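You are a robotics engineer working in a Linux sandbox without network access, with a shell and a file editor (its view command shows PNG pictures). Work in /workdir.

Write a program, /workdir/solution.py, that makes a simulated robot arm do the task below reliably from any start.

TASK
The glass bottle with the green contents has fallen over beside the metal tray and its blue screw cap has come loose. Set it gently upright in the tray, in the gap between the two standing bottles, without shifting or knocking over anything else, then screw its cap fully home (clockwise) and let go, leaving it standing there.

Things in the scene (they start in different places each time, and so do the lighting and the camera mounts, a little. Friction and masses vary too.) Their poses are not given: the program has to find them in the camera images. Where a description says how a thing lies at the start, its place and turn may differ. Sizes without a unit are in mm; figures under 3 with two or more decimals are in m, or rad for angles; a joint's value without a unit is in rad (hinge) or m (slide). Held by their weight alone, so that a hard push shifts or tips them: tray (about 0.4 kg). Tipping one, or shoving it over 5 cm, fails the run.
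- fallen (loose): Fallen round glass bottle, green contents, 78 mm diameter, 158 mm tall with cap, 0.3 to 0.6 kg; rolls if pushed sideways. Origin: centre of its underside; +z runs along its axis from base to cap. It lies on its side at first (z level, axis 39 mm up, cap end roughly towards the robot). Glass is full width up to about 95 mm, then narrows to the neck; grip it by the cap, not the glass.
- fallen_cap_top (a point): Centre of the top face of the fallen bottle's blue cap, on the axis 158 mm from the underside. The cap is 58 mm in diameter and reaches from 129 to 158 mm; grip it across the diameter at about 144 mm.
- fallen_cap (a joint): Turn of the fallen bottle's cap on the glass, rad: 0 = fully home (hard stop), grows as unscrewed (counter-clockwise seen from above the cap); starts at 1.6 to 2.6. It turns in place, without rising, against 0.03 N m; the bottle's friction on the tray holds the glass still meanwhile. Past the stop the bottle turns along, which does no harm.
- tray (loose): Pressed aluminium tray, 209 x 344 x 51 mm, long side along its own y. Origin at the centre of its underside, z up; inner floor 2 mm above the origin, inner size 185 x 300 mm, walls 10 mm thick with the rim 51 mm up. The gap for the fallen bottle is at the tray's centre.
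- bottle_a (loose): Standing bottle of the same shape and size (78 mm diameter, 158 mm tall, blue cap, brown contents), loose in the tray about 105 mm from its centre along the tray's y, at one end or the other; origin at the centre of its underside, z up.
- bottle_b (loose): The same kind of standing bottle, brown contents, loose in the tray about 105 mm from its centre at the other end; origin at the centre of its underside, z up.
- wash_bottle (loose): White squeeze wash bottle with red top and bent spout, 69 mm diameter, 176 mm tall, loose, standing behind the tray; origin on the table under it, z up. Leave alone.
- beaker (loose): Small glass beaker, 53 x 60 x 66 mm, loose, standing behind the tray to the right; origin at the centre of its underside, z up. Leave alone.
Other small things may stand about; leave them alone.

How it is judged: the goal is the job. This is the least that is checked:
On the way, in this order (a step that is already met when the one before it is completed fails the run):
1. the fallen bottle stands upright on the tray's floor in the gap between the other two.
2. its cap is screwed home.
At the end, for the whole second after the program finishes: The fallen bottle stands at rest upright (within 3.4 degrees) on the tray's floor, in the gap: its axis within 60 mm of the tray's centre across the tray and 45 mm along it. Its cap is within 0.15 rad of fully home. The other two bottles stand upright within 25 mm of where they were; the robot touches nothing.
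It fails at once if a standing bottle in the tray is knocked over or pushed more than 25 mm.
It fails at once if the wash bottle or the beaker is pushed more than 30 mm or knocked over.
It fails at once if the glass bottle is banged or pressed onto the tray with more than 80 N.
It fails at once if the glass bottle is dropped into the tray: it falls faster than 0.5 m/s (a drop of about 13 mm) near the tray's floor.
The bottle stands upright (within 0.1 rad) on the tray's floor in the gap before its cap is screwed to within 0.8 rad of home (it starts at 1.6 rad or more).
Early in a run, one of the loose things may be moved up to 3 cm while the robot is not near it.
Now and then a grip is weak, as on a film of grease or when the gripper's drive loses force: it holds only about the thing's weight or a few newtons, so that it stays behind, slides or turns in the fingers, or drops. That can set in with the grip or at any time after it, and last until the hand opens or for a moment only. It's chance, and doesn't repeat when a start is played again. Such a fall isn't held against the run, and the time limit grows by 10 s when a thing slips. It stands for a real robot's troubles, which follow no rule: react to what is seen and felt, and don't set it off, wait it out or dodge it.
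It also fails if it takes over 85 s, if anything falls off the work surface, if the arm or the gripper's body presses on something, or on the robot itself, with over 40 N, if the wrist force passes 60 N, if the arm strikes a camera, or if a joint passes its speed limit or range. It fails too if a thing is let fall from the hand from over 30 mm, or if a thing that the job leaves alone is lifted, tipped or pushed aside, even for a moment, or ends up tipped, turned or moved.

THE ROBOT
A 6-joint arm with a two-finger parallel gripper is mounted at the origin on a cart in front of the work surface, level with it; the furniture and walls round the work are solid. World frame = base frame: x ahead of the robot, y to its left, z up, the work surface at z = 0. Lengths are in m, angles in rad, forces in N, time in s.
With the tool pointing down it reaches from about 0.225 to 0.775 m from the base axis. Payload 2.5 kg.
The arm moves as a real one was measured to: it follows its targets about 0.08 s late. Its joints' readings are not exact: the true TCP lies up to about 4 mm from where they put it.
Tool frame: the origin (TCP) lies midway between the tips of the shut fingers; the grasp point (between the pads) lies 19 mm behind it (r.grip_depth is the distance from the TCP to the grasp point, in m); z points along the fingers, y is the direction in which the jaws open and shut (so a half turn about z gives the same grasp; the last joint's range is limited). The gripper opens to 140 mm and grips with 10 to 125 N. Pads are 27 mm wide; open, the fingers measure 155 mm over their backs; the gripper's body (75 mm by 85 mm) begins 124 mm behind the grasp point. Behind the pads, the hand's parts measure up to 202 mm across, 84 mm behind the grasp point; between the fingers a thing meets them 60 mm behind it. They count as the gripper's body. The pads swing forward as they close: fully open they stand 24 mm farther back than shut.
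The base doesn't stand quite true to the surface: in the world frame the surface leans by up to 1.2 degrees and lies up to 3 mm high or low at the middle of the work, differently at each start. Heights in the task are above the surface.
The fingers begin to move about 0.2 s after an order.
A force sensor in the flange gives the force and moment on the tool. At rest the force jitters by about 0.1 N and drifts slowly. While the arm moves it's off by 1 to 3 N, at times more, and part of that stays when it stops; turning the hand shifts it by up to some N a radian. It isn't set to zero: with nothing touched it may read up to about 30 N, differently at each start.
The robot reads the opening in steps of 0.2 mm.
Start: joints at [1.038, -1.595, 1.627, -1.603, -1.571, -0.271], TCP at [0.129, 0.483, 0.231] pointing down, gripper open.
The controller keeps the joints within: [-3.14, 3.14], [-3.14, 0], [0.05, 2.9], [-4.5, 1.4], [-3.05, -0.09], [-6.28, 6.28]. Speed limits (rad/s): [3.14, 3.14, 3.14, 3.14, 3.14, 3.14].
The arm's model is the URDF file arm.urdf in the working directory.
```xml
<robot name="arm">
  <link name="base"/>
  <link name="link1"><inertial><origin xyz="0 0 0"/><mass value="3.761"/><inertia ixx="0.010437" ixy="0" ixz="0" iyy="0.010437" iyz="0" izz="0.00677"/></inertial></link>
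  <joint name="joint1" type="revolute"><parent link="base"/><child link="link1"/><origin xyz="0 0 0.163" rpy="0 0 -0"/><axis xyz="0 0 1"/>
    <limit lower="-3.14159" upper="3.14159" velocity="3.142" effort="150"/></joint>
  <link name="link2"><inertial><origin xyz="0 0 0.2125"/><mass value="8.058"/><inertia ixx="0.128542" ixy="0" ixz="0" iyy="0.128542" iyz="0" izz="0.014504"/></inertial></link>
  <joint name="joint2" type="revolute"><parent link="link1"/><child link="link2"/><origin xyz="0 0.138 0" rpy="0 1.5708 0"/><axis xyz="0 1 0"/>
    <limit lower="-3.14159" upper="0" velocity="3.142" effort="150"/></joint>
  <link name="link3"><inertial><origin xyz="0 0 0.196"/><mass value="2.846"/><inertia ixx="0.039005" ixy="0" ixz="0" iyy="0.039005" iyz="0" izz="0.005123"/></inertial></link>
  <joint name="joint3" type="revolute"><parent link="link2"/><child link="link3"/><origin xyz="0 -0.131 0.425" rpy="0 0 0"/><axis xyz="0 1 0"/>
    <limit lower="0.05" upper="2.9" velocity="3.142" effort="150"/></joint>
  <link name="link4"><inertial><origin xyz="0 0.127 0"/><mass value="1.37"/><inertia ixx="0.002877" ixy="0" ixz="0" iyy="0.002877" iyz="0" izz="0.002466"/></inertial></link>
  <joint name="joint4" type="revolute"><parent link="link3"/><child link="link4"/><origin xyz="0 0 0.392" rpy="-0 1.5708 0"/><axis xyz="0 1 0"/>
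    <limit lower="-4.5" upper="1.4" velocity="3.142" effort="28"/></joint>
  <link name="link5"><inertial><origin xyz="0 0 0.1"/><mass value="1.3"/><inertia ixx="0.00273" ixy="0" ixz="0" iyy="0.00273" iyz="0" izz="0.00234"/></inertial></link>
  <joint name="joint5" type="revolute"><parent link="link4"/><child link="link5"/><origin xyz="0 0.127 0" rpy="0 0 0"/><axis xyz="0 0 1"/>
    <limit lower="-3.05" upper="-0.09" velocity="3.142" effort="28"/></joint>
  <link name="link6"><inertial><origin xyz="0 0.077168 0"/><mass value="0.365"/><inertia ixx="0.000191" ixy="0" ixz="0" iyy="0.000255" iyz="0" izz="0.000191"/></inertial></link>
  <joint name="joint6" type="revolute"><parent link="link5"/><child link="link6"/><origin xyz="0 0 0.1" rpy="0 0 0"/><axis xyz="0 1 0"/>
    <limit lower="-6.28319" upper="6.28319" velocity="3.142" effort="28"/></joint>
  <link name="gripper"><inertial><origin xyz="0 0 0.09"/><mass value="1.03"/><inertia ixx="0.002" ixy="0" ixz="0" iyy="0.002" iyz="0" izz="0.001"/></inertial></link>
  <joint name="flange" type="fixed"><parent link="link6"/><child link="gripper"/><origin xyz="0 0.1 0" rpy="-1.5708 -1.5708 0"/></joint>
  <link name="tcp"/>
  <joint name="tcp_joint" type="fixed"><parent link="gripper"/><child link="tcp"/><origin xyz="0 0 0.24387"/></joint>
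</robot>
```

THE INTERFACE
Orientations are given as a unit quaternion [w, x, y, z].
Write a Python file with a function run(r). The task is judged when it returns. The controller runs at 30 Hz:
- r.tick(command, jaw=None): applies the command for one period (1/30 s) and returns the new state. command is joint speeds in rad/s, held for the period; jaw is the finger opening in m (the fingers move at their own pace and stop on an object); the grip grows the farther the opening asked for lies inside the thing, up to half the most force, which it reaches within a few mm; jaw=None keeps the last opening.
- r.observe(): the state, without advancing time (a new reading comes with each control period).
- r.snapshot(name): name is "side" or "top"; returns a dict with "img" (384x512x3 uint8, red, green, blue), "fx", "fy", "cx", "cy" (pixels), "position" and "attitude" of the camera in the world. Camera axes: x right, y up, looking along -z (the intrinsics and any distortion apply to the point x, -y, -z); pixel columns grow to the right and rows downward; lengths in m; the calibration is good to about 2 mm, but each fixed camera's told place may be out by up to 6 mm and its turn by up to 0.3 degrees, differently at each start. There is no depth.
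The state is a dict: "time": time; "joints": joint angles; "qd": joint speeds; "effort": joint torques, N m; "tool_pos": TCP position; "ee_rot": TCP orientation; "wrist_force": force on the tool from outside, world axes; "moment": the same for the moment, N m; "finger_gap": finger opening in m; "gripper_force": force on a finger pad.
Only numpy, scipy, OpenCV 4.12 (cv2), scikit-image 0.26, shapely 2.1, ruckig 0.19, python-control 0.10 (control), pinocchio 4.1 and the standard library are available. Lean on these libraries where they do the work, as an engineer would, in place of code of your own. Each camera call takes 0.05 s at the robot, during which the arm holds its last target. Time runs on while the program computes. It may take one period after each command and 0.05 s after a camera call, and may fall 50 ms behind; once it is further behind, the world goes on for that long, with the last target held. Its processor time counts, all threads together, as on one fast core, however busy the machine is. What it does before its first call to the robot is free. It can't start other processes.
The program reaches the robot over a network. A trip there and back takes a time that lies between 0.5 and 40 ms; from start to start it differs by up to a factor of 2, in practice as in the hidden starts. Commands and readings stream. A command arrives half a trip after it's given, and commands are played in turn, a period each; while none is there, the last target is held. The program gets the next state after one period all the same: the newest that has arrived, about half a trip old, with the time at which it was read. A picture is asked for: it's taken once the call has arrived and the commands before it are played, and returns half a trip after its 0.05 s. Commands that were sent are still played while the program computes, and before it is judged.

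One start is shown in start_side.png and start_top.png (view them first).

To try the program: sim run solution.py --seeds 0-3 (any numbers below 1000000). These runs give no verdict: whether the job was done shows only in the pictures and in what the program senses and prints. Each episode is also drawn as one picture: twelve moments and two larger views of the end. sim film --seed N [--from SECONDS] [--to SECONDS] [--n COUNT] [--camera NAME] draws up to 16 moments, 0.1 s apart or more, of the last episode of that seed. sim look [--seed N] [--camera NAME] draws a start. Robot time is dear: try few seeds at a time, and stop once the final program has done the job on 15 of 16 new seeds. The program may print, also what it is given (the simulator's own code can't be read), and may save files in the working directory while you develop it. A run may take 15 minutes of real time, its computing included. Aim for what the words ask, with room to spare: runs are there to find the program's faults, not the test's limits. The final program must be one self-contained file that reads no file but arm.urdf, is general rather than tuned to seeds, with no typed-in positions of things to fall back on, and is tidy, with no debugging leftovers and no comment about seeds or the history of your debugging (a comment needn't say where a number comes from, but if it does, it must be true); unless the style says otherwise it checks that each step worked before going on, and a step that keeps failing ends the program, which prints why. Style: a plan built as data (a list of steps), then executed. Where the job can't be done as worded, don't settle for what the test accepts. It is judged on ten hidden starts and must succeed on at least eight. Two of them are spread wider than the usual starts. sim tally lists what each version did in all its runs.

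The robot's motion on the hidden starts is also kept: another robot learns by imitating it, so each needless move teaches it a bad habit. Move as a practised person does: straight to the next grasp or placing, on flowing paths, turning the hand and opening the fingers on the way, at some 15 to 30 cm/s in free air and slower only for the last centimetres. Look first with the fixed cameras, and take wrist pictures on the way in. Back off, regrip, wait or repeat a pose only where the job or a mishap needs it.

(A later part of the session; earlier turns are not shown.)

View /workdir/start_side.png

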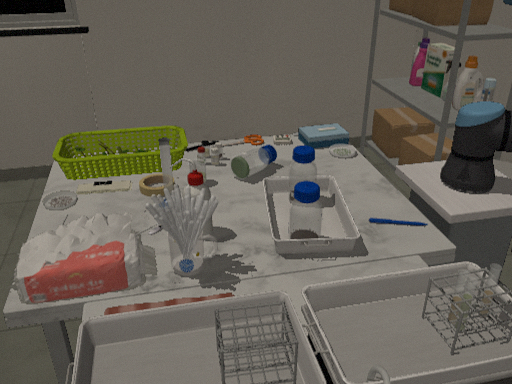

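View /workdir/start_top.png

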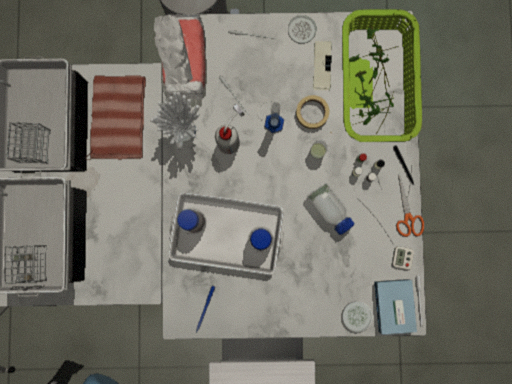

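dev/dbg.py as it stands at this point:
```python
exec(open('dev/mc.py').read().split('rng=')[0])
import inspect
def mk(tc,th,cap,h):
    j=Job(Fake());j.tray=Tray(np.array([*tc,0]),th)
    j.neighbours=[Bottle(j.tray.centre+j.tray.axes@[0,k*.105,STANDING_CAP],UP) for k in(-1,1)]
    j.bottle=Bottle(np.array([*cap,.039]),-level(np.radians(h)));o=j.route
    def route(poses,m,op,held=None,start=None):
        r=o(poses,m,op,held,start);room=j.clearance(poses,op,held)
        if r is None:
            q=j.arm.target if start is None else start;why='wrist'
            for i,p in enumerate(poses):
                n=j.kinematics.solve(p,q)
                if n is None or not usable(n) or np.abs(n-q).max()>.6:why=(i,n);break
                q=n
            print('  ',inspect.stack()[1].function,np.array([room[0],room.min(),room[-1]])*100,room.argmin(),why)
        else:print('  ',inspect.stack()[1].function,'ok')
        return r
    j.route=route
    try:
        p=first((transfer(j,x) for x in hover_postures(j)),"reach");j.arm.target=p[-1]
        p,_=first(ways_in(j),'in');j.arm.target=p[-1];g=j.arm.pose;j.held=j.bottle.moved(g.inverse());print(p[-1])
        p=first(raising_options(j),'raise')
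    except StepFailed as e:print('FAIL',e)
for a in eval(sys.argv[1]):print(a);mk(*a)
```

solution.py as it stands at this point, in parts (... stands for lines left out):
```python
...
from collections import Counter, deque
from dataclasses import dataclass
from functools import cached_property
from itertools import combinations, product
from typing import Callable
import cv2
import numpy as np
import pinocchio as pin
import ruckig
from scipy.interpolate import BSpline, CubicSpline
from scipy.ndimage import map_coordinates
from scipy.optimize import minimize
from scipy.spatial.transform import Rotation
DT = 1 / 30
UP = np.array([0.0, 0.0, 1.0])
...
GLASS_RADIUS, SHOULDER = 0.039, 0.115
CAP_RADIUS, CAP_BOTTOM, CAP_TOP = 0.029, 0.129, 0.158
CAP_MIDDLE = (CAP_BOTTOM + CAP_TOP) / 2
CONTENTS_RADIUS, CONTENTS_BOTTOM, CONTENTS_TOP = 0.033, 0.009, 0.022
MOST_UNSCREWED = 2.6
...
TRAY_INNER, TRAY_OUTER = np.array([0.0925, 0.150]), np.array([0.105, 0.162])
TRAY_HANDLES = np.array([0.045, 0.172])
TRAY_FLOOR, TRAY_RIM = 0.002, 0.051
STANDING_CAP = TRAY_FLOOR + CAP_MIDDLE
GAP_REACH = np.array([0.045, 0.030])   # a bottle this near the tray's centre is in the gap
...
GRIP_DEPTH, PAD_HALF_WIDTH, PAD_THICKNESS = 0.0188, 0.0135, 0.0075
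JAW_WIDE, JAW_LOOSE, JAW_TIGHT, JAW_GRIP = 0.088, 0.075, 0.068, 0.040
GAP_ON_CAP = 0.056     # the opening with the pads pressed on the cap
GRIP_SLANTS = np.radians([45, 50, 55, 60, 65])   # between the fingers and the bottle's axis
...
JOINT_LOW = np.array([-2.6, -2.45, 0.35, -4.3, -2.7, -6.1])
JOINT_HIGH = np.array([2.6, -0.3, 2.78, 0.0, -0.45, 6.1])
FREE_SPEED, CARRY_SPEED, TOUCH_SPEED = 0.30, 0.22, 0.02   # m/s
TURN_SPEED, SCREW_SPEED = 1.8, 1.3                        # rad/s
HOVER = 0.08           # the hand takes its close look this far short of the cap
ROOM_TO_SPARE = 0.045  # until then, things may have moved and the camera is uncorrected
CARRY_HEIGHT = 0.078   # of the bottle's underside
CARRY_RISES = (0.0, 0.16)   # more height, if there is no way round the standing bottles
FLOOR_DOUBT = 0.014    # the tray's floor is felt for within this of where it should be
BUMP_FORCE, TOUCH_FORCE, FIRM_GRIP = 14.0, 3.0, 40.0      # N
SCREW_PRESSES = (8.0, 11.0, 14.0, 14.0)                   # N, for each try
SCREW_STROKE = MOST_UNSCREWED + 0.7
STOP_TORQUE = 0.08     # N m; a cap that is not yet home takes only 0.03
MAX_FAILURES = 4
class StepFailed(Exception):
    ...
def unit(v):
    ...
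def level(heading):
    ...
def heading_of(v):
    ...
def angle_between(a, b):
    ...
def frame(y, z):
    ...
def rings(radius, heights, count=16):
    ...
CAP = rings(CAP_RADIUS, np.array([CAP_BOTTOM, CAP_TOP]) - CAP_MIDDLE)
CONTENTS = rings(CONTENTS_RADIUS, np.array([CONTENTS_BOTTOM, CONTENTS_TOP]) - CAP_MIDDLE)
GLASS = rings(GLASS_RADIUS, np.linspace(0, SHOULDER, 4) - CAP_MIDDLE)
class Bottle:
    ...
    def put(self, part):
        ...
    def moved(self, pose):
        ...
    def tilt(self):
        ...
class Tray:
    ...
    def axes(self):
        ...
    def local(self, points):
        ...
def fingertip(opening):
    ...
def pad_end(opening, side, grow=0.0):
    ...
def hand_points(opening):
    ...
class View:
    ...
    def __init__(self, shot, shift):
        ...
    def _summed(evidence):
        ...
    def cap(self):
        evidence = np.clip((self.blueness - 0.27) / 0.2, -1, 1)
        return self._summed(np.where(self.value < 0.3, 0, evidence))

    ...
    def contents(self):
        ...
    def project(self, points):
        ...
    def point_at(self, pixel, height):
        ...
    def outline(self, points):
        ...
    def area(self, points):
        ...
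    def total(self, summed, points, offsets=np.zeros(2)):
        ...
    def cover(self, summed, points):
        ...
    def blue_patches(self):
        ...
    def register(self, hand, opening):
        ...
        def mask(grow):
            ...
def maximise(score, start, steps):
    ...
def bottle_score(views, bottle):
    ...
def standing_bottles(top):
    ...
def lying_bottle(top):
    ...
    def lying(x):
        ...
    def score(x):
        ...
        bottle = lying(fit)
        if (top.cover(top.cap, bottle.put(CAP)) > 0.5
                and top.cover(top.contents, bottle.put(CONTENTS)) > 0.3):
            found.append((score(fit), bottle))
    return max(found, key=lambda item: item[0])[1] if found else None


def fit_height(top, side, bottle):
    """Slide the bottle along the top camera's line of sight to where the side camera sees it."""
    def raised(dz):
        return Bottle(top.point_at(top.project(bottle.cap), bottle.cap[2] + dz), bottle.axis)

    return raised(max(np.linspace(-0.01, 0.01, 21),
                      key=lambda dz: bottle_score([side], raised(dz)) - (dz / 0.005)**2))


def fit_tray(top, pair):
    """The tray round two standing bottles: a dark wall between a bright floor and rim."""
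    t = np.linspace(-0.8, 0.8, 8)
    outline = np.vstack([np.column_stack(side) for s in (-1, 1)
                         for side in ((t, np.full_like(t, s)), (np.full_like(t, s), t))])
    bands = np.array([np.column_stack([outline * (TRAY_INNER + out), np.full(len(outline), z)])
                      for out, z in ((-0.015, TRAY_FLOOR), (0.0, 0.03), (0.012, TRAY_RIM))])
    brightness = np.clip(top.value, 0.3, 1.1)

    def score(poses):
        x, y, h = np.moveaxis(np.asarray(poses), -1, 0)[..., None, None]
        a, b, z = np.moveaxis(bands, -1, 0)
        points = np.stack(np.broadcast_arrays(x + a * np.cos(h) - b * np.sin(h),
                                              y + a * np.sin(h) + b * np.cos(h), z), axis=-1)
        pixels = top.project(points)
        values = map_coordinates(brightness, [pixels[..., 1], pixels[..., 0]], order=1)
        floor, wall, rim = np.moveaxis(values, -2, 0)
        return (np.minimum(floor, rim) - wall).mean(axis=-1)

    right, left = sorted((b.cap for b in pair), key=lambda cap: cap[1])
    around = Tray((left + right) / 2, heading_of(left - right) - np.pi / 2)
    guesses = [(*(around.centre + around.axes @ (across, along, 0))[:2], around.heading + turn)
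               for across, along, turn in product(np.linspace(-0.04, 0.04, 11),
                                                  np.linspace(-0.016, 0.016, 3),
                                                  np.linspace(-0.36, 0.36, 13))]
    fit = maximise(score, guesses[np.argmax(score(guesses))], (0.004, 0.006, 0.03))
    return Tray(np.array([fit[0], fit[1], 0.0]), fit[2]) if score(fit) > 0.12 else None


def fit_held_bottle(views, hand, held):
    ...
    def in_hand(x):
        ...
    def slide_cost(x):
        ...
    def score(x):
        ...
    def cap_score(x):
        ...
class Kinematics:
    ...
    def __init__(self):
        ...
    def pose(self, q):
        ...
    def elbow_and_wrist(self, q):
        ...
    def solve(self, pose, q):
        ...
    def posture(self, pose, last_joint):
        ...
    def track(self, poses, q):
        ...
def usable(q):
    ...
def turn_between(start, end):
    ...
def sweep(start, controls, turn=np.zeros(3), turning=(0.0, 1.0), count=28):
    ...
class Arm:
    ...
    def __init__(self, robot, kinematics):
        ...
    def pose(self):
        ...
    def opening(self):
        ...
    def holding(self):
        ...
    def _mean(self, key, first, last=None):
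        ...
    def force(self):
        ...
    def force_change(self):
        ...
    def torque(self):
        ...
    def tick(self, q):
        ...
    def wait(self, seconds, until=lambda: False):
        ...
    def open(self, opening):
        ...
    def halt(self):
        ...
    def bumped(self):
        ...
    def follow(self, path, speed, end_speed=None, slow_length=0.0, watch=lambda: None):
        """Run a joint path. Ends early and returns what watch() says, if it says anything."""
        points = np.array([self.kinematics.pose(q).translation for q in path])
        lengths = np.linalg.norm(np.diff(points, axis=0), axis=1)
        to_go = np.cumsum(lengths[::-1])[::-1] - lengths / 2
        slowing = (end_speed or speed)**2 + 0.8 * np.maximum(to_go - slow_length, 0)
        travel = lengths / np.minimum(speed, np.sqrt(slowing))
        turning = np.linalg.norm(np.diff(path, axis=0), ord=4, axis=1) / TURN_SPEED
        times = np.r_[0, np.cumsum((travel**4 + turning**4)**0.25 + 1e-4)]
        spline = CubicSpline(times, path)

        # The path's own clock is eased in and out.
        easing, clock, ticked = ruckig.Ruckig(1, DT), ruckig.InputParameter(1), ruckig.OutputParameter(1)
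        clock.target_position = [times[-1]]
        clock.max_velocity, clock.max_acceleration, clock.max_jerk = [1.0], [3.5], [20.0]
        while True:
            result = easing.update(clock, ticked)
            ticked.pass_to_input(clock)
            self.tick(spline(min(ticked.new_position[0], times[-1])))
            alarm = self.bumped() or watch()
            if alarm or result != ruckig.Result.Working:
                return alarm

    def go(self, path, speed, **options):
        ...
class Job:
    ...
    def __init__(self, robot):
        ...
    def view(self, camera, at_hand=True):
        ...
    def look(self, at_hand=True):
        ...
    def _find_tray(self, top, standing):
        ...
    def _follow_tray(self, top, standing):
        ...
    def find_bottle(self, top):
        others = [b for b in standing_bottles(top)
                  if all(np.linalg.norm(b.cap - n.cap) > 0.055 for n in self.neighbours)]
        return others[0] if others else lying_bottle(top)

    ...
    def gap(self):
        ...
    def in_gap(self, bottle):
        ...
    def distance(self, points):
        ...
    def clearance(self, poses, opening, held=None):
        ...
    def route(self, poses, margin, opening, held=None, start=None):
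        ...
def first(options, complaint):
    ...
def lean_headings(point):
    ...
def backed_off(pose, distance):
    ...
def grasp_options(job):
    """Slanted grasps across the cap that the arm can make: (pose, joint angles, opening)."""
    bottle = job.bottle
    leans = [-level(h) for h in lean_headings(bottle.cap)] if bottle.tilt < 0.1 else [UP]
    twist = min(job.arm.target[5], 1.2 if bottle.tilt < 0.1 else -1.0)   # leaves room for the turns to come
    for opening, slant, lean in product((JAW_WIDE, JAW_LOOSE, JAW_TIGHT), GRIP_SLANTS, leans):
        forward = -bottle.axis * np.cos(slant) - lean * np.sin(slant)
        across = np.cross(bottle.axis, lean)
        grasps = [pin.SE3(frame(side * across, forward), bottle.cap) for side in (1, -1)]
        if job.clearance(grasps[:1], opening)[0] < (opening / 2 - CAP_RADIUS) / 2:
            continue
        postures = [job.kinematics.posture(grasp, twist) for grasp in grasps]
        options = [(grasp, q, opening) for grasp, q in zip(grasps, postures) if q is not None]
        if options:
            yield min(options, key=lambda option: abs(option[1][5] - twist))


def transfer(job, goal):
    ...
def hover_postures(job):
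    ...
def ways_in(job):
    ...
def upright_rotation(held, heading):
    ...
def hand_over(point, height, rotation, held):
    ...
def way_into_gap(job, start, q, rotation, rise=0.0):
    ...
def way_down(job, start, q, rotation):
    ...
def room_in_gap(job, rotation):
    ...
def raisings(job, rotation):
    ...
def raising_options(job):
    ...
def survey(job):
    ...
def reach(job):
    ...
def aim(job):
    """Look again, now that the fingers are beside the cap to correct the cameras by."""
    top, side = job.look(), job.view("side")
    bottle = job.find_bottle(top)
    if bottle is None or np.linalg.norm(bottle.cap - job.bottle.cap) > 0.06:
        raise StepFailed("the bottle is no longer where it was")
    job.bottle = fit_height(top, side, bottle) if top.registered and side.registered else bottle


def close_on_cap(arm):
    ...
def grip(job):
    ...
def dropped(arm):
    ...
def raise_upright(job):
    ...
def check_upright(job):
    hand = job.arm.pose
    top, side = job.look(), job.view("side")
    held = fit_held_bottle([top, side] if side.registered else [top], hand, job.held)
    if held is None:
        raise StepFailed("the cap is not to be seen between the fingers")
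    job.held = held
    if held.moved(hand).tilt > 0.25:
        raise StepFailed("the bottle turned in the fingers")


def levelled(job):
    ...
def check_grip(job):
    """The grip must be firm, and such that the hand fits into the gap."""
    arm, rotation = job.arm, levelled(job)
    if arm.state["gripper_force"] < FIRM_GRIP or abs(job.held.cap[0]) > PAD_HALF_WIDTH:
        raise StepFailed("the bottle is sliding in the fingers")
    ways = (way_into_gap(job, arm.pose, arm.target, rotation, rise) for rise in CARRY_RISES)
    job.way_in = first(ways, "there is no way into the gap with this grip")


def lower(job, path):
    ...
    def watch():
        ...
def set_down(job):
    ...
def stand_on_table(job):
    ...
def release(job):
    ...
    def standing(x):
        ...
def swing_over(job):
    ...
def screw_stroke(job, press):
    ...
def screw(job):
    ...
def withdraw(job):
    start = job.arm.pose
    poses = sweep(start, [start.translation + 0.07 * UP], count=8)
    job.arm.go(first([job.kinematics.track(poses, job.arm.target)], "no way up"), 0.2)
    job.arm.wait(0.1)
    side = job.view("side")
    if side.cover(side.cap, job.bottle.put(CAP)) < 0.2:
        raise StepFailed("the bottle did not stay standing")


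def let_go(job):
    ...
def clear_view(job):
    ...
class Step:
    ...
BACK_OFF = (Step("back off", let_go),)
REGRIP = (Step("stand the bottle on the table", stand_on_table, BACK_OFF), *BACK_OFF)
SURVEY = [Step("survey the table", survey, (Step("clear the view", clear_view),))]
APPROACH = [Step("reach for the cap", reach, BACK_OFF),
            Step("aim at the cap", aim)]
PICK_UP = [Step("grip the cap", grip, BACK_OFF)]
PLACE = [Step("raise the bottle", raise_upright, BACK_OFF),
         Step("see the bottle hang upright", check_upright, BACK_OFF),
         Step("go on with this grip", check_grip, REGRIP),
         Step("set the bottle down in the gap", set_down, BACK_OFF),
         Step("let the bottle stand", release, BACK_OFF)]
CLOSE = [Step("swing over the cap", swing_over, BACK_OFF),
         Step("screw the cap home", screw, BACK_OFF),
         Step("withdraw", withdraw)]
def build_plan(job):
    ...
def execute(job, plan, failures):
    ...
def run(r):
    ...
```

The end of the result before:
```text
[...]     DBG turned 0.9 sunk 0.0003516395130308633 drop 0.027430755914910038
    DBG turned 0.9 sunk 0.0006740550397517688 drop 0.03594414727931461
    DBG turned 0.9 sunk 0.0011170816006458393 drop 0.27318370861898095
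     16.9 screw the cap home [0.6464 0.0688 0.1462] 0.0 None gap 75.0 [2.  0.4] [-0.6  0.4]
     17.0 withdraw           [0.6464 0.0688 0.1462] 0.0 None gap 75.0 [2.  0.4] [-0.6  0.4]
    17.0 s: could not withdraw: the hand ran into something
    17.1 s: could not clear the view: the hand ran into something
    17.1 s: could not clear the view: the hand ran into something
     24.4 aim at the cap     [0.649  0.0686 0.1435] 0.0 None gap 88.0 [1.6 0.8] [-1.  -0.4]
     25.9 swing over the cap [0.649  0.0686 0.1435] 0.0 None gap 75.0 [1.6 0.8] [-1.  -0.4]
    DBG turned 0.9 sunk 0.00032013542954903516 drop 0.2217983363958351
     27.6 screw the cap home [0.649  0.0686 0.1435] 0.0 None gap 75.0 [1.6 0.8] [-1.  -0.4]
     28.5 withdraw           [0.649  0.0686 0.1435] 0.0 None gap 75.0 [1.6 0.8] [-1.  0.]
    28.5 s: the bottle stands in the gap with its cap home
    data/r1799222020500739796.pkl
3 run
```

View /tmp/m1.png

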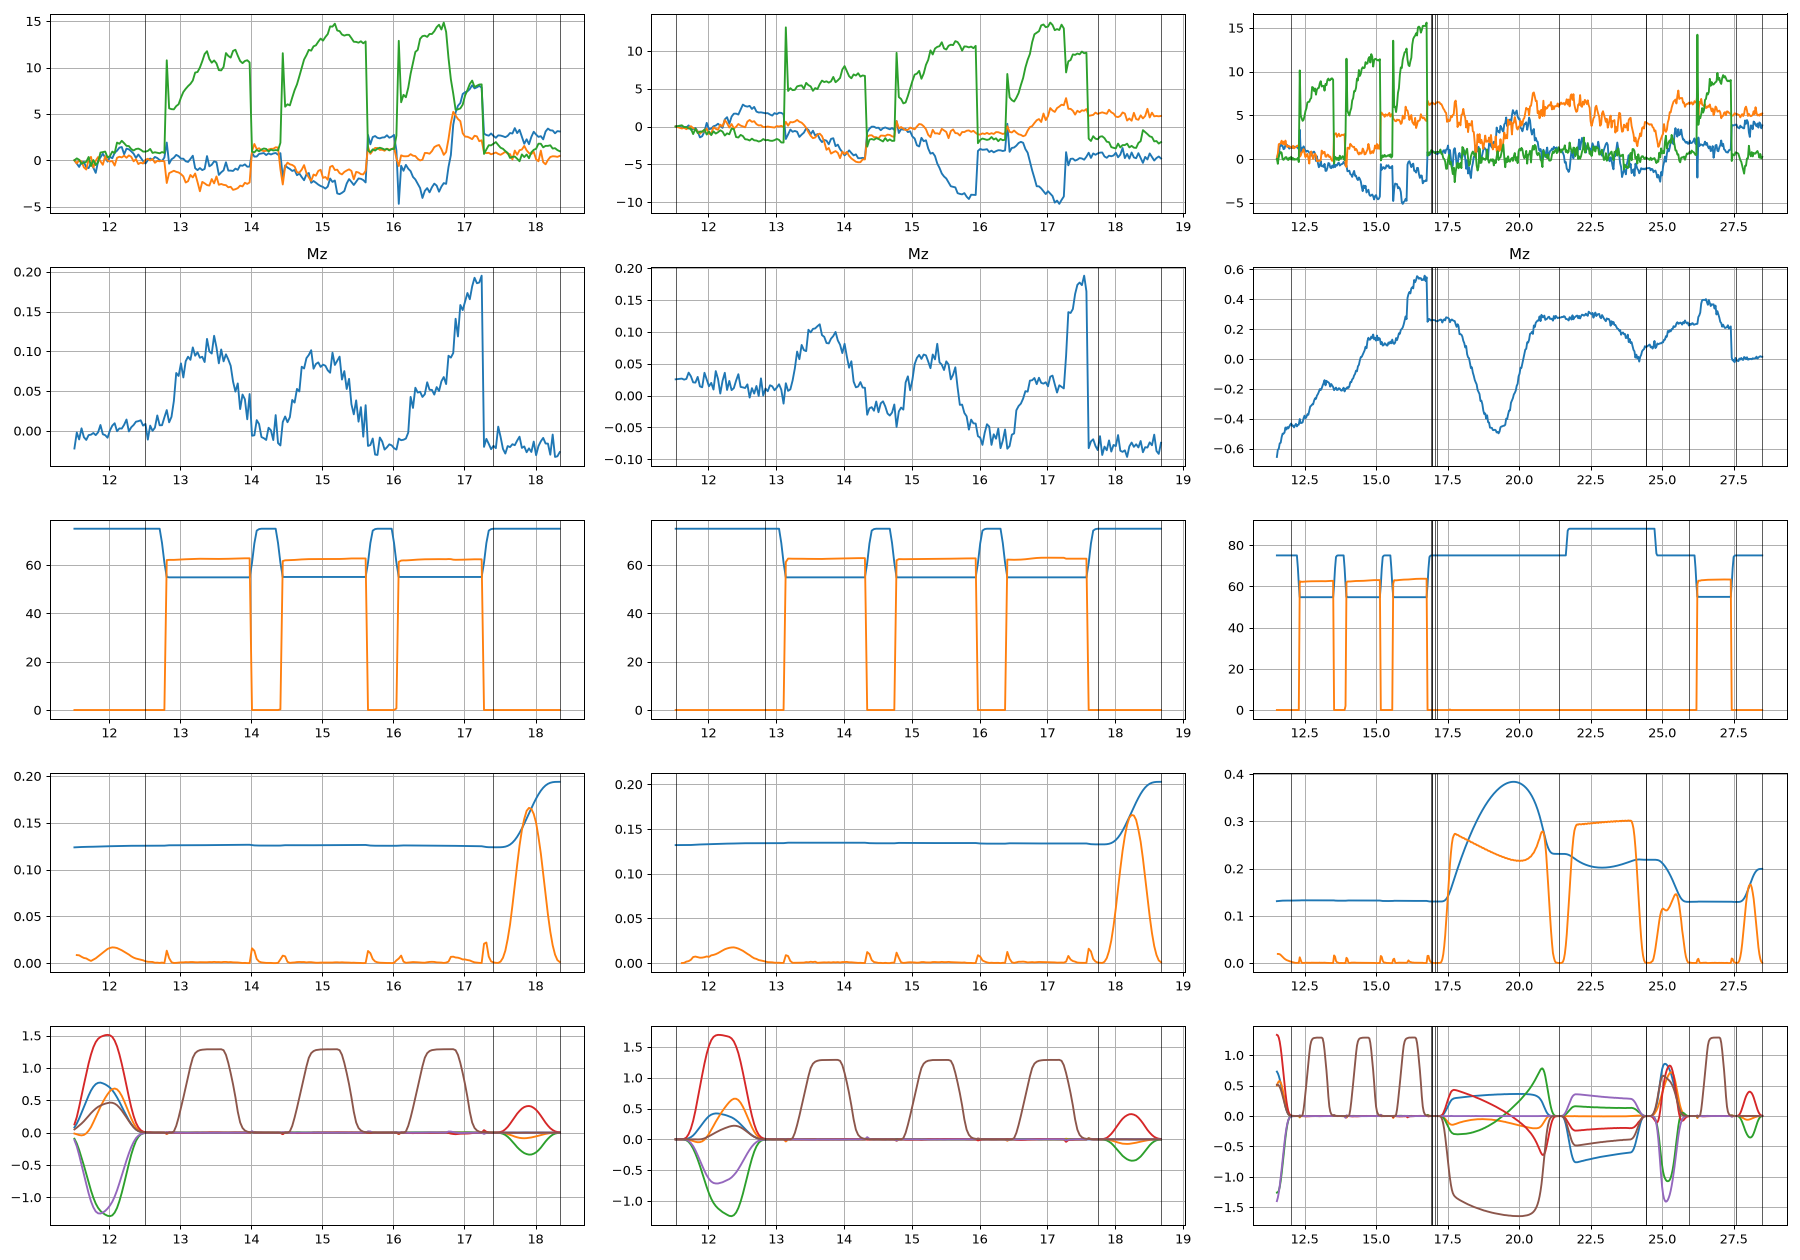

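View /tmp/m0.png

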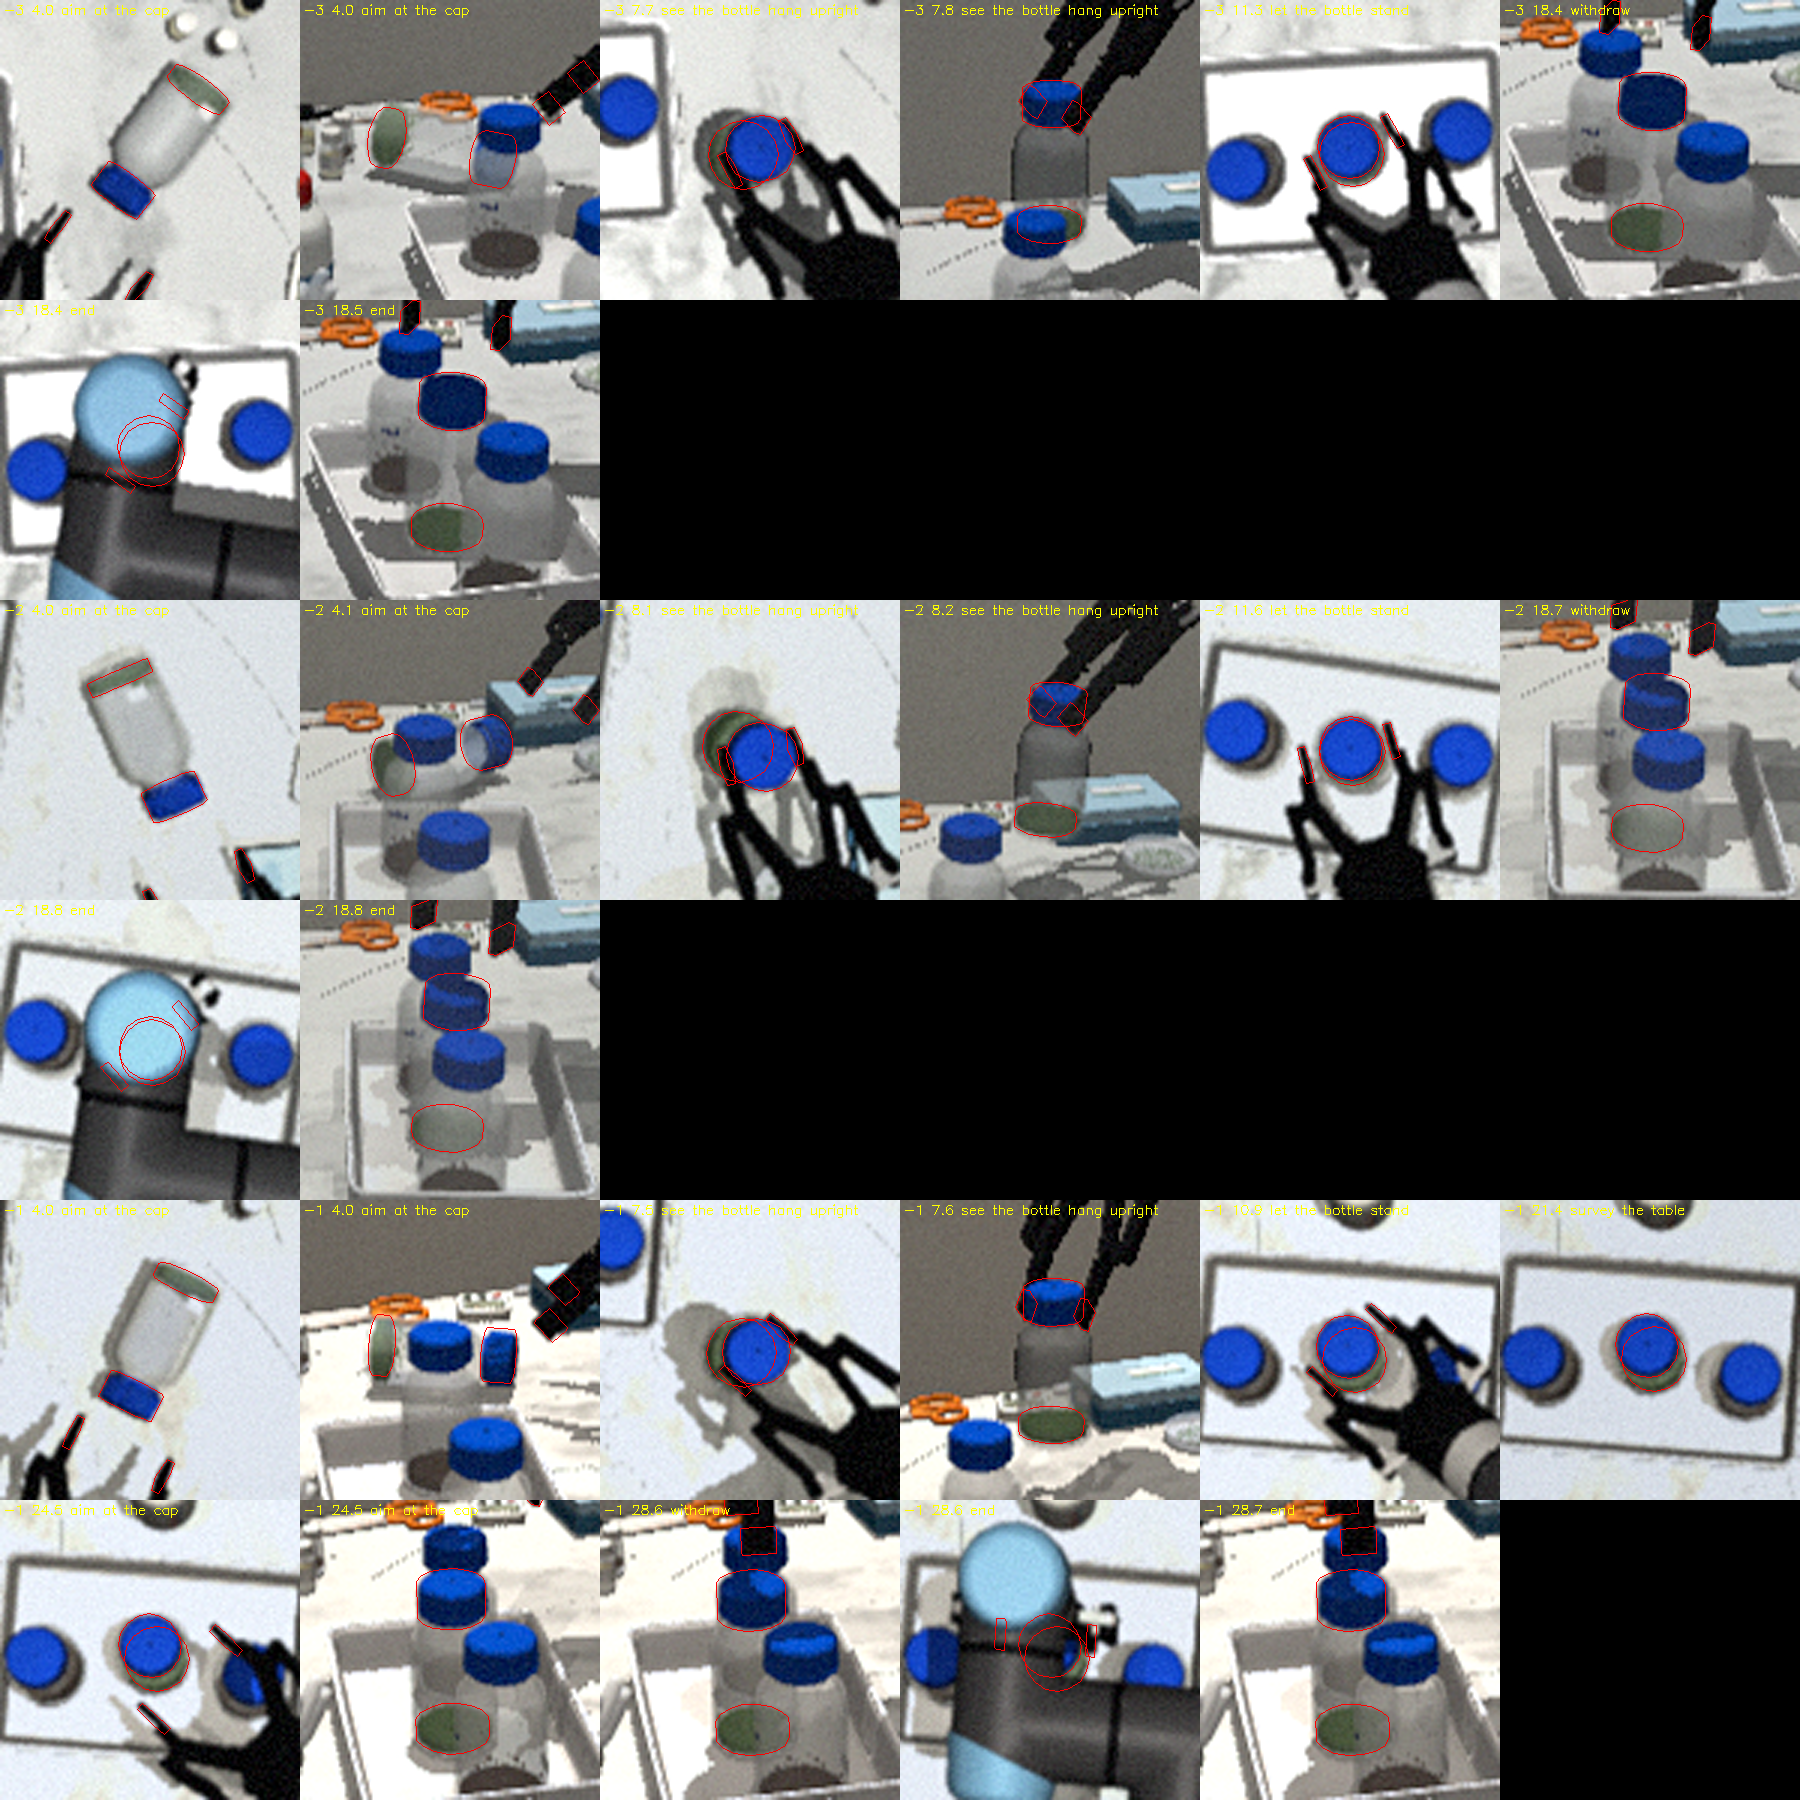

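```bash
cd /workdir; python - <<'E'
s=open('solution.py').read()
def rep(a,b):
    global s
    assert a in s,a
    s=s.replace(a,b)
def between(a,b,new):
    global s
    i=s.index(a);j=s.index(b,i);s=s[:i]+new+s[j:]
between("def fit_height","def fit_tray(","")
rep('''    top, side = job.look(), job.view("side")
    bottle = job.find_bottle(top)''','''    bottle = job.find_bottle(job.look())''')
rep("to correct the cameras by","to correct the camera by")
rep("fit_height(top, side, bottle) if top.registered and side.registered else bottle","bottle")
rep("        spline = CubicSpline(times, path)\n","        spline = CubicSpline(times, path)\n        self.history.extend([self.state] * self.history.maxlen)\n")
rep("np.where(self.value < 0.3, 0, evidence))","np.where(self.value < 0.3, np.maximum(evidence, 0), evidence))")
rep("side.cover(side.cap, job.bottle.put(CAP)) < 0.2","side.cover(side.cap, job.bottle.put(CAP)) < 0")
rep("abs(job.held.cap[0]) > PAD_HALF_WIDTH","np.linalg.norm(job.held.cap) > PAD_HALF_WIDTH")
rep("frame(side * across, forward), bottle.cap)","frame(side * across, forward), bottle.cap + 0.0015 * bottle.axis)")
rep("        return others[0] if others else lying_bottle(top)","        return lying_bottle(top) or next(iter(others), None)")
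open('solution.py','w').write(s)
E
cat > dev/t7.py <<'E'
import sys;sys.path.insert(0,'.')
from solution import *
import pickle,glob
np.set_printoptions(precision=2,suppress=True,linewidth=200)
shots=[pickle.load(open(f,'rb'))['top'] for f in sorted(glob.glob('data/g*'))]
for f in sorted(glob.glob('data/r*')):shots+=[p for p in pickle.load(open(f,'rb'))[1] if p['name']=='top' and p['tag'][:3] in('aim','let','see')]
rows=[]
for d in shots:
    top=View(d,np.zeros(2))
    for px,a in top.blue_patches():
        x,y,_=top.point_at(px,.039);L=lambda x:Bottle(np.array([x[0],x[1],.039]),level(x[2]));sc=lambda x:bottle_score([top],L(x))
        r=a/top.area(L((x,y,0)).put(CAP))
        if not .4<r<1.5:continue
        g=max(((x,y,h) for h in np.radians(np.arange(0,360,15))),key=sc);b=L(maximise(sc,g,(.002,.002,.06)))
        rows.append([x,y,r,top.cover(top.cap,L((x,y,0)).put(CAP)),top.cover(top.contents,L(g).put(CONTENTS)),top.cover(top.cap,b.put(CAP)),top.cover(top.contents,b.put(CONTENTS))])
R=np.array(rows);true=(R[:,1]<-.09)&(R[:,0]<.6)&(R[:,6]>.3)
print(true.sum(),R[true].min(0),R[true].max(0));F=R[~true];print(len(F),F.max(0));print(F[np.argsort(-np.minimum(F[:,5],F[:,6]))[:12]])
E
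python dev/t7.py;python dev/dbg.py "[((.6,.02),-.01,(.37,-.17),-36),((.68,.17),-.27,(.41,-.09),-35)]" | cut -c1-150 | head -50
```

```text
33 [ 0.4  -0.36  0.92  0.35  0.41  0.6   0.65] [ 0.55 -0.11  1.04  0.87  0.86  0.89  0.9 ]
117 [0.87 0.17 1.03 0.46 0.52 0.77 0.54]
[[ 0.87 -0.04  0.69  0.17  0.41  0.12  0.46]
 [ 0.87 -0.05  0.72  0.2   0.33  0.12  0.35]
 [ 0.87 -0.05  0.7   0.19  0.39  0.11  0.42]
 [ 0.87 -0.05  0.7   0.19  0.29  0.11  0.33]
 [ 0.87 -0.05  0.7   0.2   0.32  0.11  0.34]
 [ 0.87 -0.05  0.7   0.19  0.29  0.11  0.32]
 [ 0.87 -0.05  0.7   0.19  0.29  0.11  0.32]
 [ 0.87 -0.05  0.7   0.18  0.33  0.1   0.36]
 [ 0.87 -0.05  0.68  0.16  0.48  0.09  0.48]
 [ 0.87 -0.05  0.68  0.14  0.41  0.09  0.42]
 [ 0.87 -0.05  0.68  0.14  0.52  0.09  0.54]
 [ 0.87 -0.05  0.69  0.14  0.44  0.09  0.44]]
((0.6, 0.02), -0.01, (0.37, -0.17), -36)
   transfer [24.71 10.01 10.01] 32 wrist
   transfer [24.71 10.01 10.01] 32 wrist
   transfer [24.71 10.01 10.01] 32 wrist
   transfer [24.71 10.01 10.01] 32 wrist
   transfer [24.71 10.01 10.01] 32 wrist
   transfer [24.71 10.39 10.39] 32 wrist
   transfer [24.71 10.39 10.39] 32 wrist
   transfer [24.71 10.39 10.39] 32 wrist
   transfer [24.71 10.39 10.39] 32 wrist
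   transfer [24.71 10.39 10.39] 32 wrist
   transfer [24.71 10.01 10.01] 32 wrist
   transfer [24.71 10.01 10.01] 32 wrist
   transfer [24.71 10.01 10.01] 32 wrist
   transfer [24.71 10.01 10.01] 32 wrist
   transfer [24.71 10.01 10.01] 32 wrist
   transfer [24.71 10.39 10.39] 32 wrist
   transfer [24.71 10.39 10.39] 32 wrist
   transfer [24.71 10.39 10.39] 32 wrist
   transfer [24.71 10.39 10.39] 32 wrist
   transfer [24.71 10.39 10.39] 32 wrist
   transfer [24.71 10.01 10.01] 32 wrist
   transfer [24.71 10.01 10.01] 32 wrist
   transfer [24.71 10.01 10.01] 32 wrist
   transfer [24.71 10.01 10.01] 32 wrist
   transfer [24.71 10.01 10.01] 32 wrist
   transfer [24.71 10.39 10.39] 32 wrist
   transfer [24.71 10.39 10.39] 32 wrist
   transfer [24.71 10.39 10.39] 32 wrist
   transfer [24.71 10.39 10.39] 32 wrist
   transfer [24.71 10.39 10.39] 32 wrist
FAIL reach
((0.68, 0.17), -0.27, (0.41, -0.09), -35)
   transfer [24.71  9.59  9.59] 32 wrist
   transfer [24.71  9.59  9.59] 32 wrist
   transfer [24.71  9.59  9.59] 32 wrist
   transfer [24.71  9.59  9.59] 32 wrist
   transfer [24.71  9.59  9.59] 32 wrist
   transfer [24.71 10.01 10.01] 32 wrist
   transfer [24.71 10.01 10.01] 32 wrist
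   transfer [24.71 10.01 10.01] 32 wrist
   transfer [24.71 10.01 10.01] 32 wrist
   transfer [24.71 10.01 10.01] 32 wrist
   transfer [24.71 10.39 10.39] 32 wrist
   transfer [24.71 10.39 10.39] 32 wrist
   transfer [24.71 10.39 10.39] 32 wrist
   transfer [24.71 10.39 10.39] 32 wrist
   transfer [24.71 10.39 10.39] 32 wrist
   transfer [24.71  9.59  9.59] 32 wrist
   transfer [24.71  9.59  9.59] 32 wrist
```

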